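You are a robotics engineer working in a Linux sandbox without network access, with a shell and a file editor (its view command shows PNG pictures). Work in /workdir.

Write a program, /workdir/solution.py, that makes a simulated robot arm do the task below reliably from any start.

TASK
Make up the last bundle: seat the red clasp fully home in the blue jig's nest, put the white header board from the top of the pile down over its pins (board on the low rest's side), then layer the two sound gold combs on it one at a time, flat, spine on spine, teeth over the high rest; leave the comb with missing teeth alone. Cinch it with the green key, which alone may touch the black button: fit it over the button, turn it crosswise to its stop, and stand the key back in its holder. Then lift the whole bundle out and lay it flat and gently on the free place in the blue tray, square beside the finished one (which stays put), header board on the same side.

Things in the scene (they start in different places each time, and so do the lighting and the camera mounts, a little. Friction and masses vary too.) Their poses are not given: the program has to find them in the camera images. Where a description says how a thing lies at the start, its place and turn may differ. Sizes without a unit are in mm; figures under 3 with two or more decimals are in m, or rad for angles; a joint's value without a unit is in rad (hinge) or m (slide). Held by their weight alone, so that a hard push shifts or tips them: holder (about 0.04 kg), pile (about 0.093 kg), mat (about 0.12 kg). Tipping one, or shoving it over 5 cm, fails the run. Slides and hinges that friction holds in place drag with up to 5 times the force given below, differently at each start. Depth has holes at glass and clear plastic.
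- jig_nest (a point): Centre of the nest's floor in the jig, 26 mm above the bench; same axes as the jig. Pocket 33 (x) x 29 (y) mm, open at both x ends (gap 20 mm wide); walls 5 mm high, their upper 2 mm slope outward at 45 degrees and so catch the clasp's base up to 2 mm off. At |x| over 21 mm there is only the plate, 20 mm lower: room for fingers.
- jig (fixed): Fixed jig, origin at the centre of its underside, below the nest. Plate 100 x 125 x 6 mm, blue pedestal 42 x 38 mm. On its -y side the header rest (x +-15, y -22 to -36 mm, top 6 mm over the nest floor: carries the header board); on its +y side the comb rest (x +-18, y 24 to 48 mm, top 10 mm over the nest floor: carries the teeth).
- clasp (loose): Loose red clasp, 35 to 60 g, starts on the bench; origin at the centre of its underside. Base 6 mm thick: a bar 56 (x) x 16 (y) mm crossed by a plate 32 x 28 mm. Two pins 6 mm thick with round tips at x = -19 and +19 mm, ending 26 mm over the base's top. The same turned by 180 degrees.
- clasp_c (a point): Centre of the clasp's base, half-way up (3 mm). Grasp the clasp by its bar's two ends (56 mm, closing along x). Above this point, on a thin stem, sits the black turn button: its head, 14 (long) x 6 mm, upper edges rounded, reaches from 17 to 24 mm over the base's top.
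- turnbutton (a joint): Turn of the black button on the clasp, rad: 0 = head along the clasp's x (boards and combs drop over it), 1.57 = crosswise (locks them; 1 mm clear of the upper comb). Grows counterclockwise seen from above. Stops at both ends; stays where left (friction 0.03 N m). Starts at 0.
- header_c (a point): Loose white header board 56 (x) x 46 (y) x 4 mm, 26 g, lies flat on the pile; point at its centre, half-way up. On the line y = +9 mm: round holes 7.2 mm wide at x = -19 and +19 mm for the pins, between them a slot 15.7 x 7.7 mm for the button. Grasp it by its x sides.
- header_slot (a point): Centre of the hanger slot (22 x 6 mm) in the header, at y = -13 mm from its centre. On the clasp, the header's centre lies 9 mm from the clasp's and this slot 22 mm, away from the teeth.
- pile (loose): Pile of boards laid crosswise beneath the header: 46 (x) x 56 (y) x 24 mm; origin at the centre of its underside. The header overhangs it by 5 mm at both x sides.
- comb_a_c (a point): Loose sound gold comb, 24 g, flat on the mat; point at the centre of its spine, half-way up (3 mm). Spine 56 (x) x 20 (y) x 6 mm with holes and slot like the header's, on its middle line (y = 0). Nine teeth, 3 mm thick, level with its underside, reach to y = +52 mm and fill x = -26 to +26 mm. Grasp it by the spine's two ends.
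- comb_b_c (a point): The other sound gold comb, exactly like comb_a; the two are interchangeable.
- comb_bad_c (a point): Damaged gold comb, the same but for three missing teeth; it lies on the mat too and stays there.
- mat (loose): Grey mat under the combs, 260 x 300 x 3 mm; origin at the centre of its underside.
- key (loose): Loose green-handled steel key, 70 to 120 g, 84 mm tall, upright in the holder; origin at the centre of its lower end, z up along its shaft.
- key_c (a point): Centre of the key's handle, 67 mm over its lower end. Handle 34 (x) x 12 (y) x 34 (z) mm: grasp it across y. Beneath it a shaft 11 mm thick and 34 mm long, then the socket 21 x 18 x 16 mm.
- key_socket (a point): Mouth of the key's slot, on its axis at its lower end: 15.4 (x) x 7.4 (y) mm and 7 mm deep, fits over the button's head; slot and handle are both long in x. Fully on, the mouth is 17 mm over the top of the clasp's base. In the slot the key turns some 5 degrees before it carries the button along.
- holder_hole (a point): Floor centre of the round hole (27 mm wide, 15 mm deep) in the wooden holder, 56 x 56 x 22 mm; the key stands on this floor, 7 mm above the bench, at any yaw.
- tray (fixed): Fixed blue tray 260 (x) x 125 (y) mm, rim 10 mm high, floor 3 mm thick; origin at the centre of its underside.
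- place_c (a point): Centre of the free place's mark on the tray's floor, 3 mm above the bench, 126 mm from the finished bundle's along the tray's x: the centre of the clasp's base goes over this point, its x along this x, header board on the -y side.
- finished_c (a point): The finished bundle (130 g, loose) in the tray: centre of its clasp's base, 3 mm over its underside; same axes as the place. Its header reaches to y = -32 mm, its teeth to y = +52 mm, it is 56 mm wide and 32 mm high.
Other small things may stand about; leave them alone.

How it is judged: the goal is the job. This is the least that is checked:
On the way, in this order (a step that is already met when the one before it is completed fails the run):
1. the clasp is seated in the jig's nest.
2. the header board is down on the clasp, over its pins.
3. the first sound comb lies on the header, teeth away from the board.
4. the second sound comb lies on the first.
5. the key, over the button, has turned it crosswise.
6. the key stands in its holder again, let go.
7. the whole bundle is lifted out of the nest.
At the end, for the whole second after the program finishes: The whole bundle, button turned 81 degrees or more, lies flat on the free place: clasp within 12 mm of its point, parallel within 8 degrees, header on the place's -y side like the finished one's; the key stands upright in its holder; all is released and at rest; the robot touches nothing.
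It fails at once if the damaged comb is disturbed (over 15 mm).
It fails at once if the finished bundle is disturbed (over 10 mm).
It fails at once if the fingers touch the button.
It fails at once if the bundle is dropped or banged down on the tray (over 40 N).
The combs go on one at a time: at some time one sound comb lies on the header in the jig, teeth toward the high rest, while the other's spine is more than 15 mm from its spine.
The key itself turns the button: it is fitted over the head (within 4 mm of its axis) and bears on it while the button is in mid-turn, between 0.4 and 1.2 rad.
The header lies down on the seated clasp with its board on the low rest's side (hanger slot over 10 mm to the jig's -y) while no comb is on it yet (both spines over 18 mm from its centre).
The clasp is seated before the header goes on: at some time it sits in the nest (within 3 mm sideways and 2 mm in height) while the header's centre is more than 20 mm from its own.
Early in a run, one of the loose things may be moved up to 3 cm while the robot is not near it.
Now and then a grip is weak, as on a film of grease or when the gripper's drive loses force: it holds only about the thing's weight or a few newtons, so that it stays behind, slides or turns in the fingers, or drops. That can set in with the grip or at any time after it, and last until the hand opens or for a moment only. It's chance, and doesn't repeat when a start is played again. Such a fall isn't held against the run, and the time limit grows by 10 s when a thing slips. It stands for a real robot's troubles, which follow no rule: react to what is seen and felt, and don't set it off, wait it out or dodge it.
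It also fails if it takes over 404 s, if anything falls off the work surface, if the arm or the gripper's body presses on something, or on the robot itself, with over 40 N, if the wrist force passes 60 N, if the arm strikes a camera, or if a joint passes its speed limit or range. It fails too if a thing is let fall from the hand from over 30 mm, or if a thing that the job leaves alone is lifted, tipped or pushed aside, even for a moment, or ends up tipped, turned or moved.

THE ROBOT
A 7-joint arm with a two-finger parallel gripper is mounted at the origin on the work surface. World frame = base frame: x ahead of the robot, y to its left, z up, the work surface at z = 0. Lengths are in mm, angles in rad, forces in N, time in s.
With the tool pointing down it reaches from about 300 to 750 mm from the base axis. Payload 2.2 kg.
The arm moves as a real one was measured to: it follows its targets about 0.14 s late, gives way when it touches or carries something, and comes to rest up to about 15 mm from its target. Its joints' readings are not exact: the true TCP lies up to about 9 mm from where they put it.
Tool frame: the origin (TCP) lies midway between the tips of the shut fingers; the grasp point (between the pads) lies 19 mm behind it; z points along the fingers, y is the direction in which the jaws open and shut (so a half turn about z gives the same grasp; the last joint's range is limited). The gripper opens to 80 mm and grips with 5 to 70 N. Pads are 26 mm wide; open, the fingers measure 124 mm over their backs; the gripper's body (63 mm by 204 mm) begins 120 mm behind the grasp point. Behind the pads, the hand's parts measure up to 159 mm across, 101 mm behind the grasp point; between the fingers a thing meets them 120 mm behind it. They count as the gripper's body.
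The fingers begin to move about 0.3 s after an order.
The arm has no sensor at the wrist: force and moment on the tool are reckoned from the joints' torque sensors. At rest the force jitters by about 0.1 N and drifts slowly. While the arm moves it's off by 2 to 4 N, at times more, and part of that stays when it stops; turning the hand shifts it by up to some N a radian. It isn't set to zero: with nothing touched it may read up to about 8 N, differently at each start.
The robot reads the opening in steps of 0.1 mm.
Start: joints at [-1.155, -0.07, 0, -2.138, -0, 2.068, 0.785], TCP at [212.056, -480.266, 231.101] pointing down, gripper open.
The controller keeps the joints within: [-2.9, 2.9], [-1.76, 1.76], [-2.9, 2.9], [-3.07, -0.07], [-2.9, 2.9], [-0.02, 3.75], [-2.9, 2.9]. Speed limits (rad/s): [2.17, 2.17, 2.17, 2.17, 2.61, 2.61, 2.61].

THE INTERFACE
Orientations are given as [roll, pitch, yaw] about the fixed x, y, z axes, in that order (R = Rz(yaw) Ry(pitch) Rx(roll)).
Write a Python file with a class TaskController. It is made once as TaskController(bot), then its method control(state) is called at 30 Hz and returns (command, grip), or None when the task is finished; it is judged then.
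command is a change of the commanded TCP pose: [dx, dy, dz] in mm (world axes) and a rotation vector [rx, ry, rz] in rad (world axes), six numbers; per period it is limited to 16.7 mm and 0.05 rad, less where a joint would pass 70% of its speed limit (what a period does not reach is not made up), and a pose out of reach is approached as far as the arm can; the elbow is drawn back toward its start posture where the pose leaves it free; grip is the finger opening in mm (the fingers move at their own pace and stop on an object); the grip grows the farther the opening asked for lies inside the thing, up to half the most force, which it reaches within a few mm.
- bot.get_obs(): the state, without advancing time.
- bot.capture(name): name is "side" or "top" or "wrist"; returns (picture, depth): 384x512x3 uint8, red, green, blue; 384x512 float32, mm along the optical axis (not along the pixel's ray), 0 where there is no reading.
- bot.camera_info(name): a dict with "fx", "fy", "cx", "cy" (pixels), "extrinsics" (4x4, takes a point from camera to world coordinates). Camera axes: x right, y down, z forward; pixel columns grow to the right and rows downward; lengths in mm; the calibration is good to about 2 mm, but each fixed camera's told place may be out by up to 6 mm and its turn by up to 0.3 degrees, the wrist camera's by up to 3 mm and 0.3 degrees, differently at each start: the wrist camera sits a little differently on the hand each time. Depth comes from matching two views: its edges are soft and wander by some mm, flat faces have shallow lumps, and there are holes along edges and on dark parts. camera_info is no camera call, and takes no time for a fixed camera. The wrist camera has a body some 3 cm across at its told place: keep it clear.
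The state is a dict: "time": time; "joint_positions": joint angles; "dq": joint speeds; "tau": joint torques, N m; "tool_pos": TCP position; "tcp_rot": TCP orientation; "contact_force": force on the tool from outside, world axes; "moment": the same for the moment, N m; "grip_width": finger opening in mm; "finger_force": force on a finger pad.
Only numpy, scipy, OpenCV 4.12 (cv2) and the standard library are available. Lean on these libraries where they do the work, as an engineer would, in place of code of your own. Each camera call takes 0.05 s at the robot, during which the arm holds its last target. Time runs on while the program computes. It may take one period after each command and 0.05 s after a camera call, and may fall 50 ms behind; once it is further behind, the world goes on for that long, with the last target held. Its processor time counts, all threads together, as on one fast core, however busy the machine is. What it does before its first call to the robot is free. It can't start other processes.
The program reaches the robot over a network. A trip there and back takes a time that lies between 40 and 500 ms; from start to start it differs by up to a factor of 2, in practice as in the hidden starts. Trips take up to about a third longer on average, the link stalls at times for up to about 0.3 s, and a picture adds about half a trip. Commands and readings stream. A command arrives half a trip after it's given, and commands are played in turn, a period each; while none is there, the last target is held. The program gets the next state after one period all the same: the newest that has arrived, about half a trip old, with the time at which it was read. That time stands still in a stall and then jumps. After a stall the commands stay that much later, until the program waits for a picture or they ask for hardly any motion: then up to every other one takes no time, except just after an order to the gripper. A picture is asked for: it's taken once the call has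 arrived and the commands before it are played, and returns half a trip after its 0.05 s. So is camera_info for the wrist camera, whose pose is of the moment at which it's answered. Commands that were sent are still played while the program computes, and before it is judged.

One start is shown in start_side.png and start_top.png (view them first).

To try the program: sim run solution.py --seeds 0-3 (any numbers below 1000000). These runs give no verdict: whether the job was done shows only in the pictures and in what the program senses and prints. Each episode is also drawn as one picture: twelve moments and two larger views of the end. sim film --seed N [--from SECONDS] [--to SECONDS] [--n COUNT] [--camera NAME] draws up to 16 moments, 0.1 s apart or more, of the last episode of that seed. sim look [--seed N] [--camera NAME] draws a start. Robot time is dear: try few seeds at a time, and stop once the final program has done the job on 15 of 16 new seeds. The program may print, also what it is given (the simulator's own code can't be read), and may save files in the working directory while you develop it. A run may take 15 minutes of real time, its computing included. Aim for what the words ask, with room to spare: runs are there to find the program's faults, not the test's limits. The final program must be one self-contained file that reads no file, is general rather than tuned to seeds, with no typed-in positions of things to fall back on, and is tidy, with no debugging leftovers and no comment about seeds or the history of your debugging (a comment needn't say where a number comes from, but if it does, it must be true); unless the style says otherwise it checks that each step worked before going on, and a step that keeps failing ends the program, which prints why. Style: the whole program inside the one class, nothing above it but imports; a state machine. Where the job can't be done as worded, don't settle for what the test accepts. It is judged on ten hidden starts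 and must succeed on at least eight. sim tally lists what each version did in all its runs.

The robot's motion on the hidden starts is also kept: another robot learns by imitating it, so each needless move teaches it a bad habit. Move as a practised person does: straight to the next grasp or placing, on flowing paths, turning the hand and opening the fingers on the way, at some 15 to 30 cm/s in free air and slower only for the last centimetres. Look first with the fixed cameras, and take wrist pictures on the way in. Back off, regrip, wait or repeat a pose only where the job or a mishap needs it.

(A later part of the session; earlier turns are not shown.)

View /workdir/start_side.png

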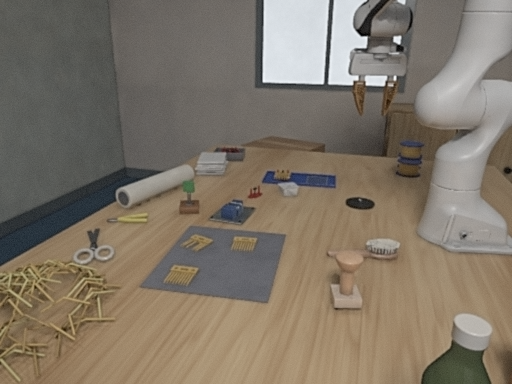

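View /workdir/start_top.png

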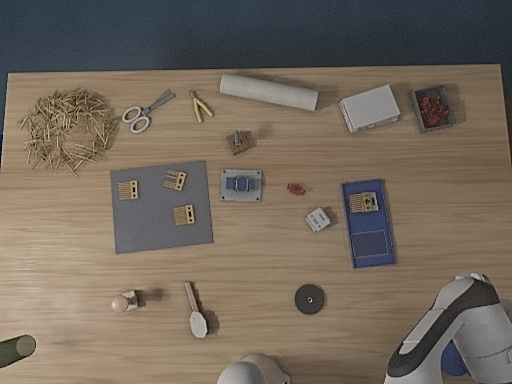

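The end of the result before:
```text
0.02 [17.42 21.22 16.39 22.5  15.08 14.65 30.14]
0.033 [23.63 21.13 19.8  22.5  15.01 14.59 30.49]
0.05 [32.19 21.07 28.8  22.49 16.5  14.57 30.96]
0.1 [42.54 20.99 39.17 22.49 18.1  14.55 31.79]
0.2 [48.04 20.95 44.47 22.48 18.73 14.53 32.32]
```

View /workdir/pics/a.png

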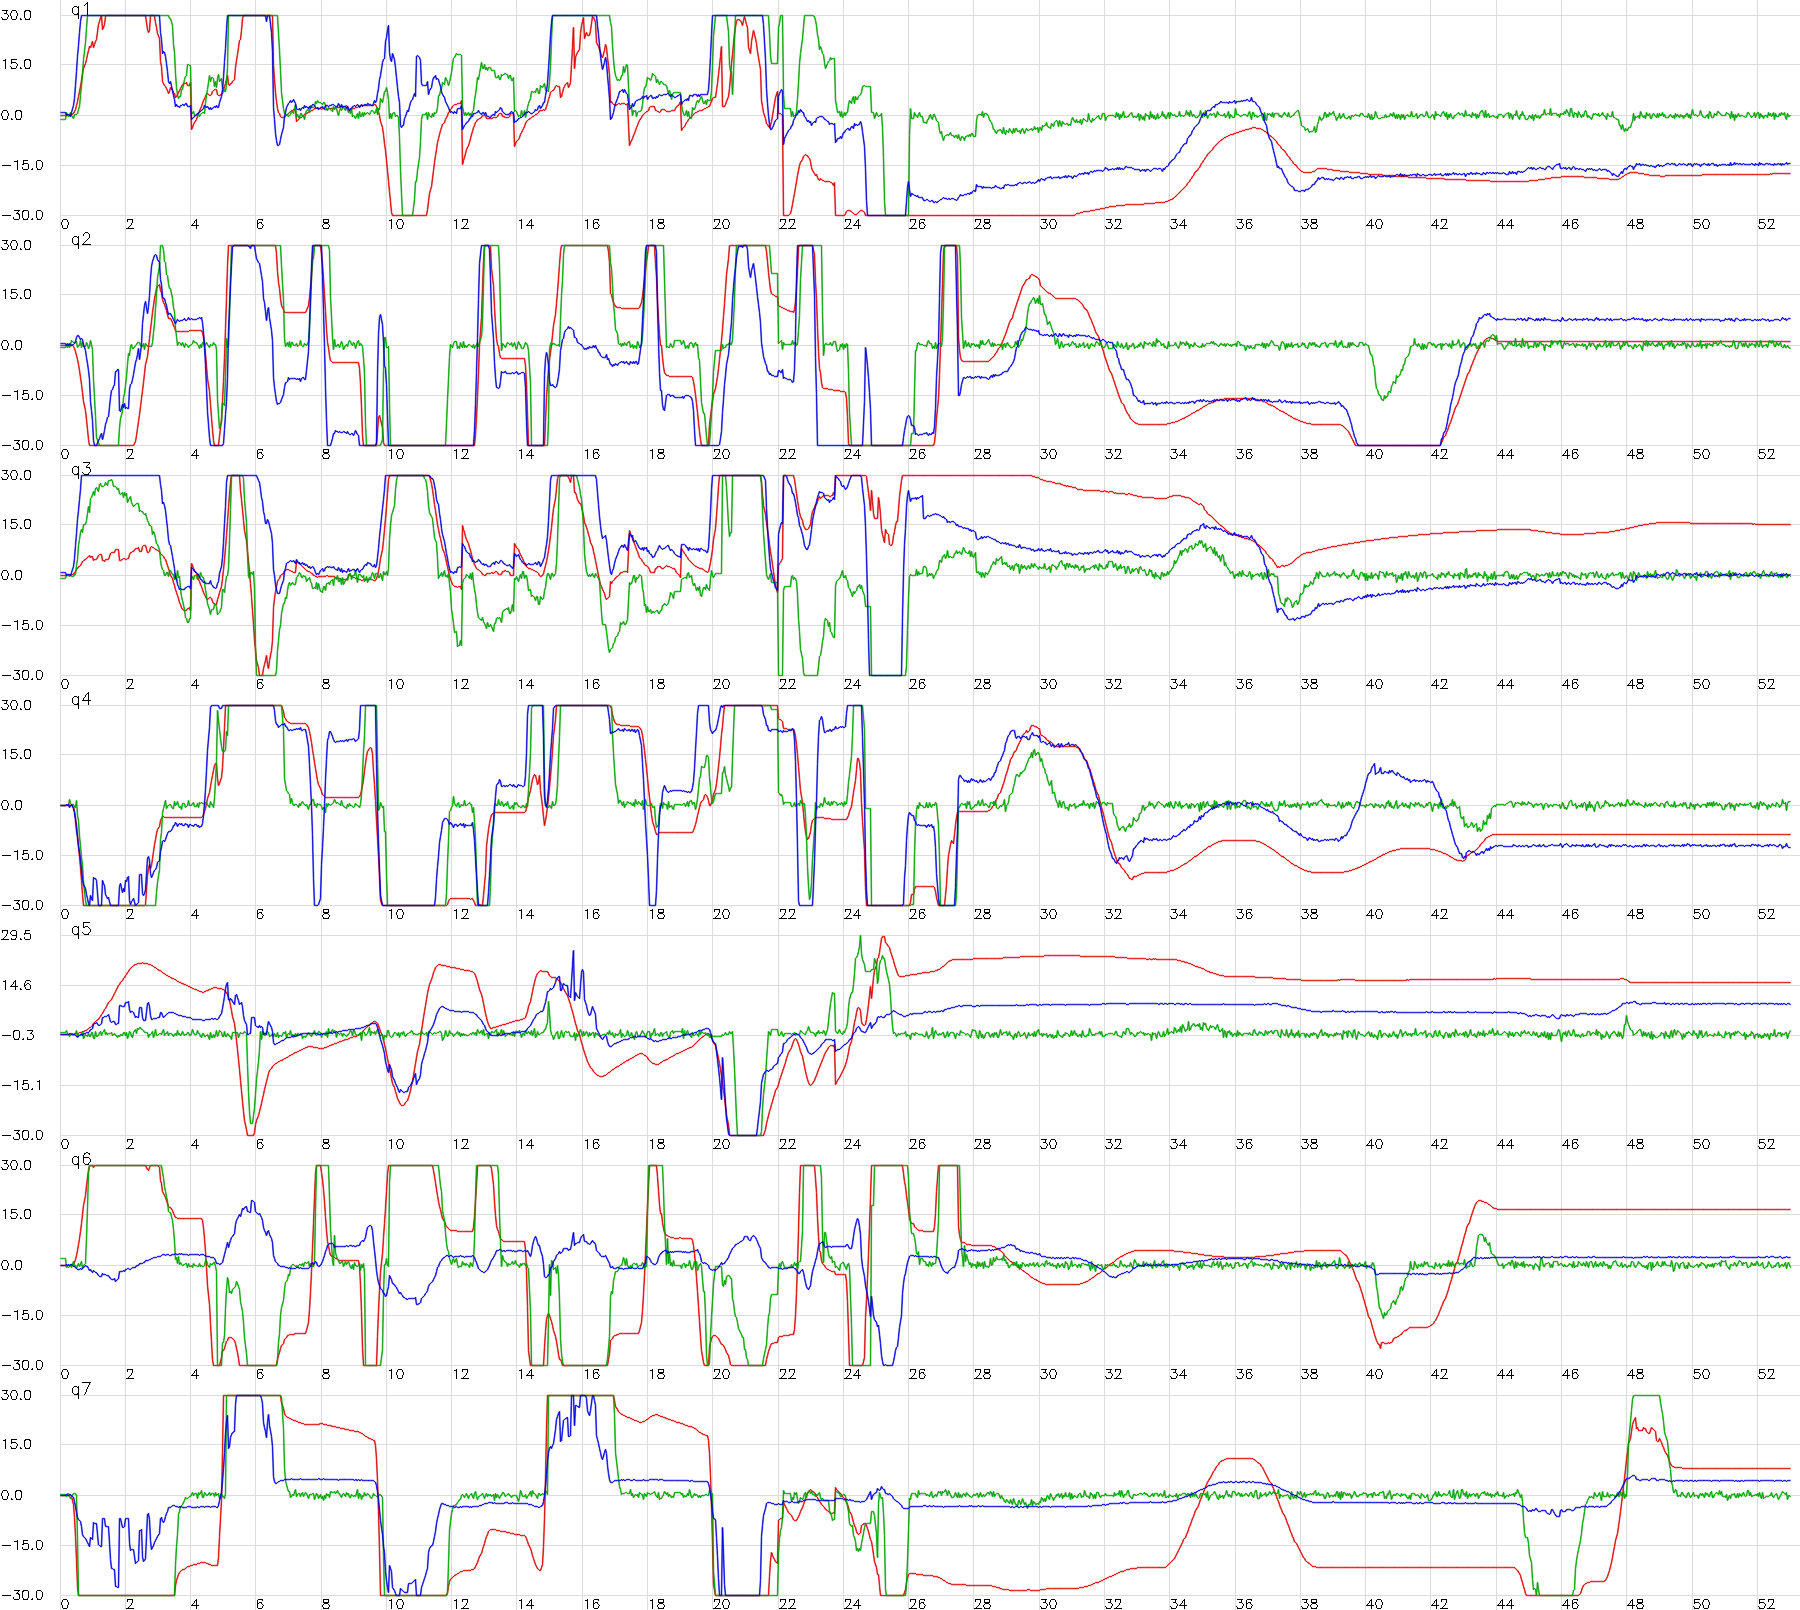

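```bash
cd /workdir; python3 - <<'E'
s=open('exp1.py').read()
s=s[:s.index("        i=s.bot.camera_info('top')")].replace("'/workdir/d/exp1.pk'","'/workdir/d/exp2_%d.pk'%s.id")
s+='''        s.id=int(s.bot.camera_info('top')['extrinsics'][0,3])
        for p,T in (([450,60,120,1.57],3.5),([630,-60,130,1.57],1.3)):
            yield from s.go(p,T); yield from s.wait(.7); s.pic('a')
            a=s.c.copy()
            for i in range(1,541):
                t=i/30; w=min(1,t/1.5,(18-t)/1.5)
                x=w*np.array([14,14,14,.04,.035,.06])*np.sin(2*np.pi*t/np.array([7,5.3,8.7,4.1,5.9,6.4]))
                d=x-s.x; s.x=x
                yield d
            yield from s.wait(.7); s.pic('b')
'''
s=s.replace("s.grip=80\n","s.grip=80; s.x=np.zeros(6)\n").replace("s.log.append((st,s.c.copy()))","s.log.append((st,c))")
open('exp2.py','w').write(s)
E
sim run exp2.py --seeds 0-1; ls d
cat > v.py <<'E'
from u import *
import glob
L=312.3
def sim(l,kn=.5,its=3):
    qc=np.array([-1.155,-.0705,0,-2.138,0,2.068,.785]);qc=l[0][0]['joint_positions'].copy();Q=[]
    for st,c in l:
        T,J=fk(qc,L);p=T[:3,3]+c[:3];r=R.from_rotvec(c[3:])*R.from_matrix(T[:3,:3])
        for it in range(its):
            T,J=fk(qc,L);e=np.r_[p-T[:3,3],(r*R.from_matrix(T[:3,:3]).inv()).as_rotvec()]
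            P=np.linalg.pinv(J);qc=qc+P@e+(it==0)*kn/30*(np.eye(7)-P@J)@(-qc*[0,0,1,0,0,0,0])
        Q.append(qc)
    return np.array(Q)
out=[]
for f in sorted(glob.glob('d/exp2_*')):
    l,p=pickle.load(open(f,'rb'))
    q=np.array([x[0]['joint_positions'] for x in l]);dq=np.array([x[0]['dq'] for x in l]);t=np.array([x[0]['time'] for x in l])
    Q=sim(l);k=np.arange(len(l));pan=[[] for _ in range(7)];tt=[]
    for a,b in ((127,685),(748,1305)):
        off=np.median(t[a:b]-k[a:b]/30);Js=[fk(x,107)[1]*np.r_[[.001]*3,1,1,1][:,None] for x in q[a:b]]
        K=np.array([np.diag([40,30,50,25,35,25,10])+J.T@np.diag([750]*3+[15]*3)@J for J in Js]);B=np.array([np.diag([4,6,5,5,3,2,1])+J.T@np.diag([37]*3+[2]*3)@J for J in Js]);res=[]
        for de in np.arange(.2,.8,.033):
            D=np.stack([np.interp(t[a:b],k/30+off+de,Q[:,j]) for j in range(7)],1)-q[a:b]
            tau=np.einsum('nij,nj->ni',K,D)-np.einsum('nij,nj->ni',B,dq[a:b]);v=dq[a:b]
            hi=np.array([tau[v[:,j]>.008,j].mean() for j in range(7)]);lo=np.array([tau[v[:,j]<-.008,j].mean() for j in range(7)])
            sd=np.array([np.r_[tau[v[:,j]>.008,j]-hi[j],tau[v[:,j]<-.008,j]-lo[j]].std() for j in range(7)])
            res.append((np.nansum(sd),de,(hi-lo)/2,(hi+lo)/2,sd,tau))
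        r=min(res,key=lambda x:x[0]);print(f,*r[:5],sep='\n  ')
        for j in range(7):pan[j].append(np.c_[r[5][:,j],dq[a:b,j]*10])
        tt.append(t[a:b])
    out.append((np.concatenate(tt),[np.vstack(x) for x in pan]))
plot(np.r_[out[0][0],out[1][0]+45],[('q%d'%(j+1),np.vstack([out[0][1][j],out[1][1][j]])) for j in range(7)],'pics/a.png')
E
python3 v.py 2>&1 | grep -v -i warn
```

View /workdir/pics/a.png

```text
seed 0: ran (47.33 s)
  peaks (forces smoothed over 0.04 s; joint_speed as a share of its limit): {'wrist_N': 0.92, 'joint_speed': 0.35}
  printed:
    a 4.05 4.5667
    b 23.35 23.9167
    a 25.7833 26.625
    b 45.3333 45.85
seed 1: ran (47.48 s)
  peaks (forces smoothed over 0.04 s; joint_speed as a share of its limit): {'wrist_N': 0.93, 'joint_speed': 0.35}
  printed:
    a 4.0 4.65
    b 23.4333 24.075
    a 26.0417 26.7333
    b 45.3833 46.0167
seed 0 drawn, picture: /workdir/pics/film_5_0.png
seed 1 drawn, picture: /workdir/pics/film_5_1.png
2 run
exp1.pk
exp2_303.pk
exp2_321.pk
s0_1219.pk
s1_4450.pk
d/exp2_303.pk
  2.6623603011876917
  0.563
  [ 0.91  1.96 -0.12  1.24  0.71  0.23  0.3 ]
  [-1.72 -1.75  1.71  0.64  0.2   0.1  -0.01]
  [0.86 0.18 1.09 0.17 0.15 0.16 0.05]
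d/exp2_303.pk
  2.2525471339876244
  0.5960000000000001
  [1.52 2.2  0.1  0.9  0.68 0.23 0.34]
  [-0.62 -2.37 -0.94  1.01  0.09  0.09 -0.  ]
  [0.7  0.3  0.5  0.24 0.2  0.2  0.11]
d/exp2_321.pk
  2.6176014953153386
  0.53
  [ 0.88  1.95 -0.18  1.22  0.69  0.23  0.29]
  [-1.71 -1.75  1.71  0.66  0.2   0.1  -0.01]
  [0.87 0.17 1.08 0.12 0.16 0.15 0.06]
d/exp2_321.pk
  1.561340352629528
  0.662
  [1.41 2.07 0.33 1.02 0.67 0.18 0.3 ]
  [-0.58 -2.45 -1.04  0.98  0.08  0.09  0.02]
  [0.34 0.17 0.53 0.19 0.15 0.13 0.05]
```

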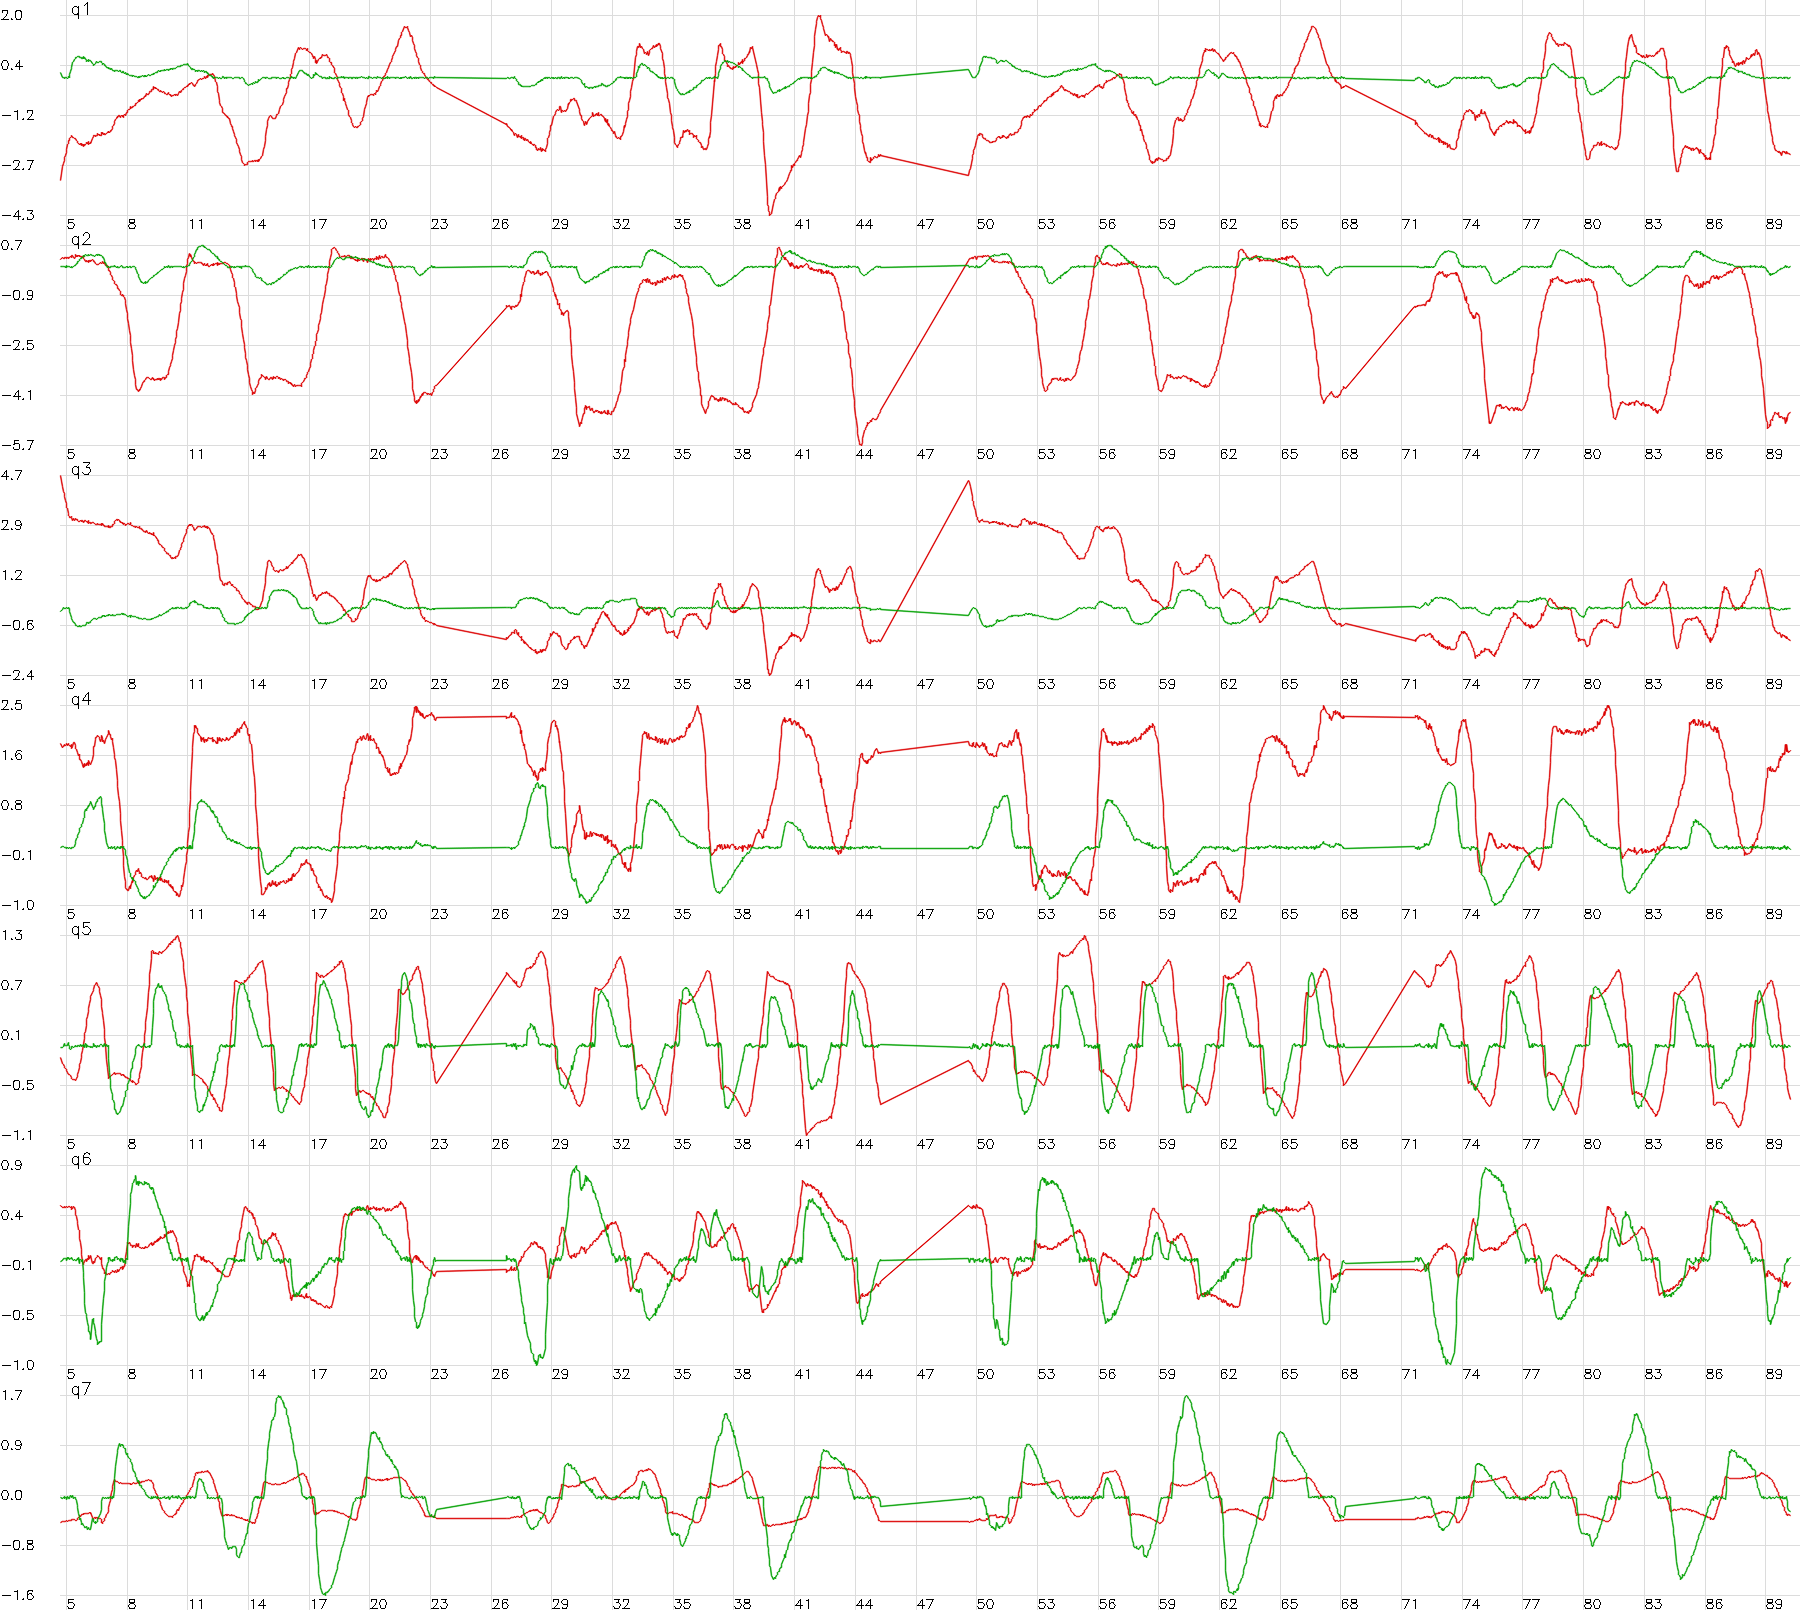

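```bash
cd /workdir; cat > idf.py <<'E'
from u import *
import glob
from scipy.optimize import least_squares
L=312.3
def sim(l,kn,w,hold):
    qc=l[0][0]['joint_positions'].copy();q0=qc.copy();Q=[];tp=0
    for st,c in l:
        T,J=fk(qc,L);p=T[:3,3]+c[:3];r=R.from_rotvec(c[3:])*R.from_matrix(T[:3,:3])
        dt=st['time']-tp;tp=st['time'];dt=dt if dt>.45 and hold else 1/30
        for it in range(2):
            T,J=fk(qc,L);e=np.r_[p-T[:3,3],(r*R.from_matrix(T[:3,:3]).inv()).as_rotvec()]
            P=np.linalg.pinv(J);qc=qc+P@e+(it==0)*kn*dt*(np.eye(7)-P@J)@((q0-qc)*w)
        Q.append(qc)
    return np.array(Q)
l,p=pickle.load(open('d/exp2_321.pk','rb'))
q=np.array([x[0]['joint_positions'] for x in l]);dq=np.array([x[0]['dq'] for x in l]);t=np.array([x[0]['time'] for x in l]);k=np.arange(len(l))
S=np.r_[[.001]*3,1,1,1][:,None]
J0=np.array([fk(x,0)[1]*S for x in q]);J1=np.array([fk(x,1000)[1]*S for x in q])-J0
segs=((127,685),(748,1305))
def taus(x,Q):
    Kq,Kr,Le,Bq,Bx,f,m,Lm,de=x[:7],x[7],x[8],x[9:16],x[16:18],x[18:25],x[25],x[26],x[27:29];o=[]
    for (a,b),d in zip(segs,de):
        off=np.median(t[a:b]-k[a:b]/30);J=J0[a:b]+Le*J1[a:b]
        D=np.stack([np.interp(t[a:b],k/30+off+d,Q[:,j]) for j in range(7)],1)-q[a:b];v=dq[a:b]
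        W=np.einsum('nij,nj->ni',J,D)*np.repeat([x[29],Kr],3)-np.einsum('nij,nj->ni',J,v)*np.repeat(Bx,3)
        o.append(Kq*D-Bq*v+np.einsum('nij,ni->nj',J,W)-m*(J0[a:b]+Lm*J1[a:b])[:,2])
    return np.vstack(o)
V=np.vstack([dq[a:b] for a,b in segs]);M=abs(V)>.008
x0=np.r_[40,30,50,25,35,25,10,15,.107,4,6,5,5,3,2,1,37,2,1.4,2,.6,1.1,.7,.25,.3,3.9,.15,.53,.6,750]
def res(x,Q): return np.r_[((taus(x,Q)-x[18:25]*np.sign(V))*M*x0[:7]/x[:7]).ravel(),(x[:7]/x0[:7]-1)*30,(x/x0-1)*.2]
best=None
for w in ([0,0,1,0,0,0,0],[0,1,1,1,1,1,0],[0,1,1,1,1,1,1]):
  for kn in (.5,.75,1,1.5):
    for hold in (0,1):
        Q=sim(l,kn,np.array(w),hold);r=least_squares(res,x0,args=(Q,),x_scale=x0,loss='soft_l1',f_scale=.2,max_nfev=15);print(w,kn,hold,r.cost)
        if best is None or r.cost<best[0].cost:best=(r,Q)
r,Q=best;print(r.x);T=taus(r.x,Q)
plot(np.arange(len(T))/30,[('q%d'%(j+1),np.c_[T[:,j],V[:,j]*10]) for j in range(7)],'pics/a.png')
E
python3 idf.py
```

View /workdir/pics/a.png

```text
[0, 0, 1, 0, 0, 0, 0] 0.5 0 203.4525582753122
[0, 0, 1, 0, 0, 0, 0] 0.5 1 158.5735265918893
[0, 0, 1, 0, 0, 0, 0] 0.75 0 59.567379397431225
[0, 0, 1, 0, 0, 0, 0] 0.75 1 68.687526895648
[0, 0, 1, 0, 0, 0, 0] 1 0 90.70575750618282
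[0, 0, 1, 0, 0, 0, 0] 1 1 108.52941479945208
[0, 0, 1, 0, 0, 0, 0] 1.5 0 157.39366054437048
[0, 0, 1, 0, 0, 0, 0] 1.5 1 156.81641358872878
[0, 1, 1, 1, 1, 1, 0] 0.5 0 169.19836385185434
[0, 1, 1, 1, 1, 1, 0] 0.5 1 127.75492531232351
[0, 1, 1, 1, 1, 1, 0] 0.75 0 53.64303209382238
[0, 1, 1, 1, 1, 1, 0] 0.75 1 75.63698818016366
[0, 1, 1, 1, 1, 1, 0] 1 0 91.6023787330064
[0, 1, 1, 1, 1, 1, 0] 1 1 120.59334664463209
[0, 1, 1, 1, 1, 1, 0] 1.5 0 136.78484214946397
[0, 1, 1, 1, 1, 1, 0] 1.5 1 148.92614535561935
[0, 1, 1, 1, 1, 1, 1] 0.5 0 1621.8578810640038
[0, 1, 1, 1, 1, 1, 1] 0.5 1 1663.6473983439778
[0, 1, 1, 1, 1, 1, 1] 0.75 0 1851.2277999823907
[0, 1, 1, 1, 1, 1, 1] 0.75 1 2033.2687907405893
[0, 1, 1, 1, 1, 1, 1] 1 0 2084.7079843484294
[0, 1, 1, 1, 1, 1, 1] 1 1 2074.4398473625993
[0, 1, 1, 1, 1, 1, 1] 1.5 0 2054.497473359764
[0, 1, 1, 1, 1, 1, 1] 1.5 1 2197.0245501517456
[ 42.4   16.09  20.1   46.88  34.98  25.03  10.     5.39   0.1    5.1    4.07   3.43   5.57   2.73   2.02   1.02  -0.03   0.23   0.93   0.6    0.25   1.42   0.74   0.31
   0.28   0.9    0.16   0.49   0.63 141.8 ]
```

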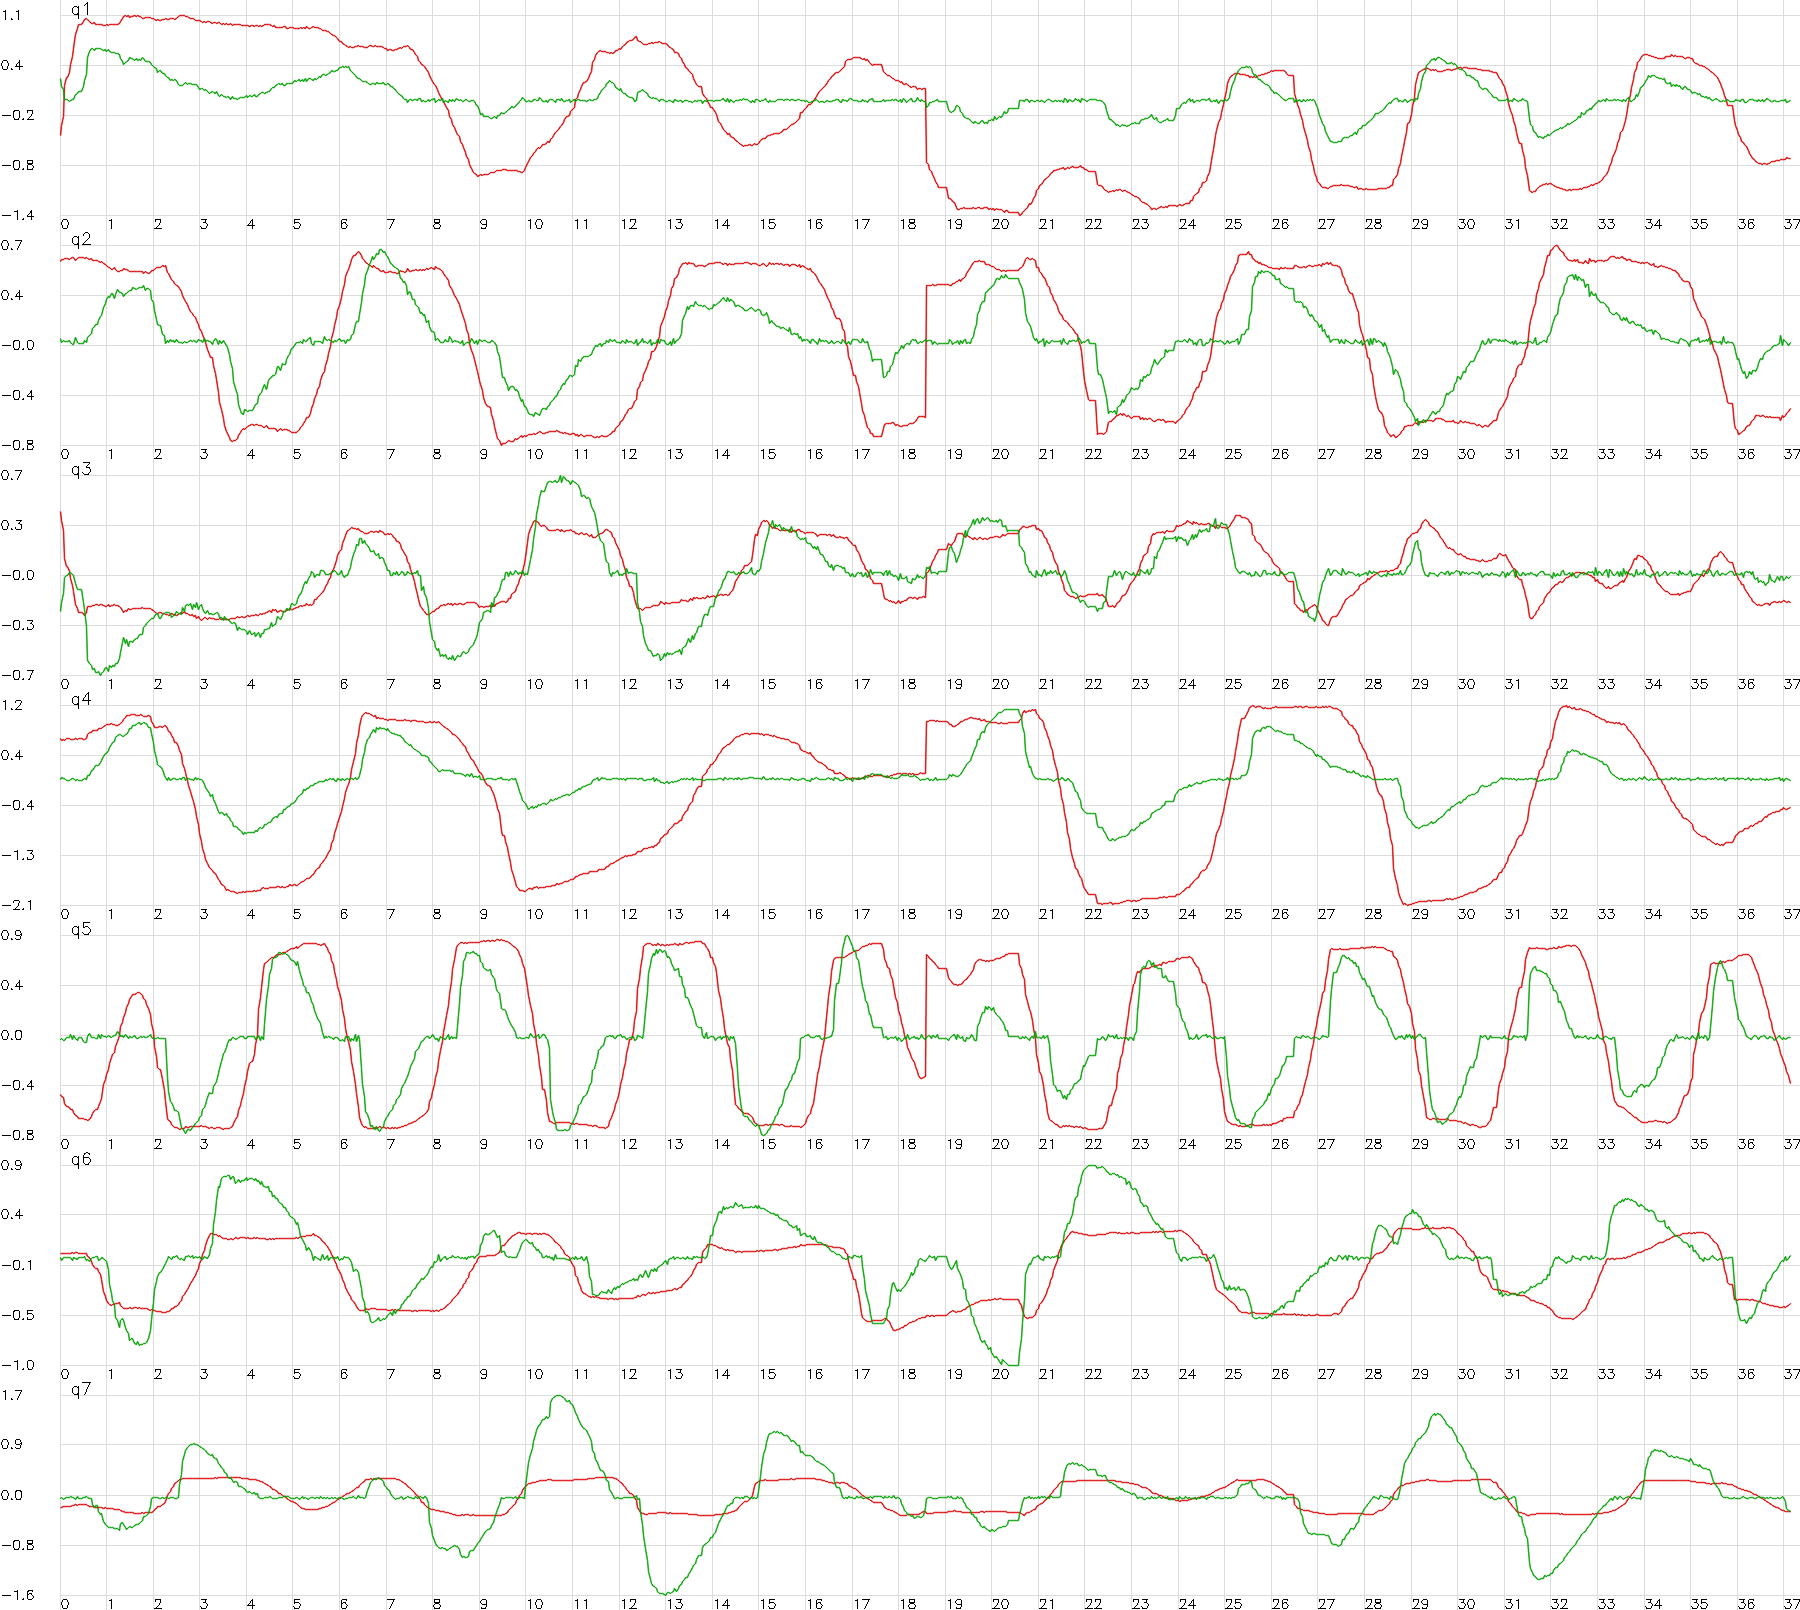

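```bash
cd /workdir; python3 - <<'E'
s=open('idf.py').read()
s=s[:s.index('def res(')]+'''
x0=np.r_[x0,np.ones(7)];x0[29]=400
from scipy.ndimage import minimum_filter1d
M=M&np.roll(M,10,0)
JJ0=np.vstack([J0[a:b] for a,b in segs]);JJ1=np.vstack([J1[a:b] for a,b in segs])
def res(x,Q):
    Kd=x[:7]+np.einsum('nij,i->nj',(JJ0+x[8]*JJ1)**2,np.repeat([x[29],x[7]],3))
    return np.r_[((taus(x,Q)-(x[30:]-1)-x[18:25]*np.sign(V))*M/x[18:25]).ravel(),(x[:7].sum()/x0[:7].sum()-1)*30,(x/x0-1)*.1]
best=None
for w in ([0,0,1,0,0,0,0],[0,1,1,1,1,1,0],[0,1,1,1,0,0,0],[0,0,1,0,1,0,0]):
  for kn,hold in ((.6,1),(.67,1),(.75,0),(.82,0)):
        Q=sim(l,kn,np.array(w),hold);r=least_squares(res,x0,args=(Q,),x_scale=x0,loss='soft_l1',f_scale=.1,max_nfev=25);print(w,kn,hold,r.cost)
        if best is None or r.cost<best[0].cost:best=(r,Q)
r,Q=best;x=r.x;print('Kq',x[:7],'Kx',x[29],x[7],'Le',x[8],'\\nB',x[9:18],'\\nf',x[18:25],'m',x[25:29],'\\nb',x[30:]-1);T=taus(r.x,Q)
plot(np.arange(len(T))/30,[('q%d'%(j+1),np.c_[T[:,j],V[:,j]*10]) for j in range(7)],'pics/a.png')
'''
open('idf.py','w').write(s)
E
python3 idf.py
```

View /workdir/pics/a.png

```text
[0, 0, 1, 0, 0, 0, 0] 0.6 1 15.572667916326662
[0, 0, 1, 0, 0, 0, 0] 0.67 1 8.19698666371347
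[0, 0, 1, 0, 0, 0, 0] 0.75 0 10.4740700313217
[0, 0, 1, 0, 0, 0, 0] 0.82 0 8.91859542202883
[0, 1, 1, 1, 1, 1, 0] 0.6 1 10.147621547823144
[0, 1, 1, 1, 1, 1, 0] 0.67 1 8.278915970953062
[0, 1, 1, 1, 1, 1, 0] 0.75 0 5.808493036072499
[0, 1, 1, 1, 1, 1, 0] 0.82 0 9.330056656943507
[0, 1, 1, 1, 0, 0, 0] 0.6 1 13.953225516108052
[0, 1, 1, 1, 0, 0, 0] 0.67 1 7.9018531369823375
[0, 1, 1, 1, 0, 0, 0] 0.75 0 8.368615730963455
[0, 1, 1, 1, 0, 0, 0] 0.82 0 8.594913896526842
[0, 0, 1, 0, 1, 0, 0] 0.6 1 10.132916403503785
[0, 0, 1, 0, 1, 0, 0] 0.67 1 8.217019805293587
[0, 0, 1, 0, 1, 0, 0] 0.75 0 6.306696623704795
[0, 0, 1, 0, 1, 0, 0] 0.82 0 9.587647167124267
Kq [29.86 35.82 46.41 36.34 34.5  21.81 10.26] Kx 386.85757344322116 14.640558391483289 Le 0.10023266404752618 
B [  3.95   5.39   2.18   3.98  -0.22  -0.93   0.18 -10.3    0.5 ] 
f [1.14 1.55 0.68 1.28 0.88 0.35 0.4 ] m [1.92 0.03 0.54 0.67] 
b [-0.35 -0.29  0.06 -0.48  0.03 -0.14  0.03]
```

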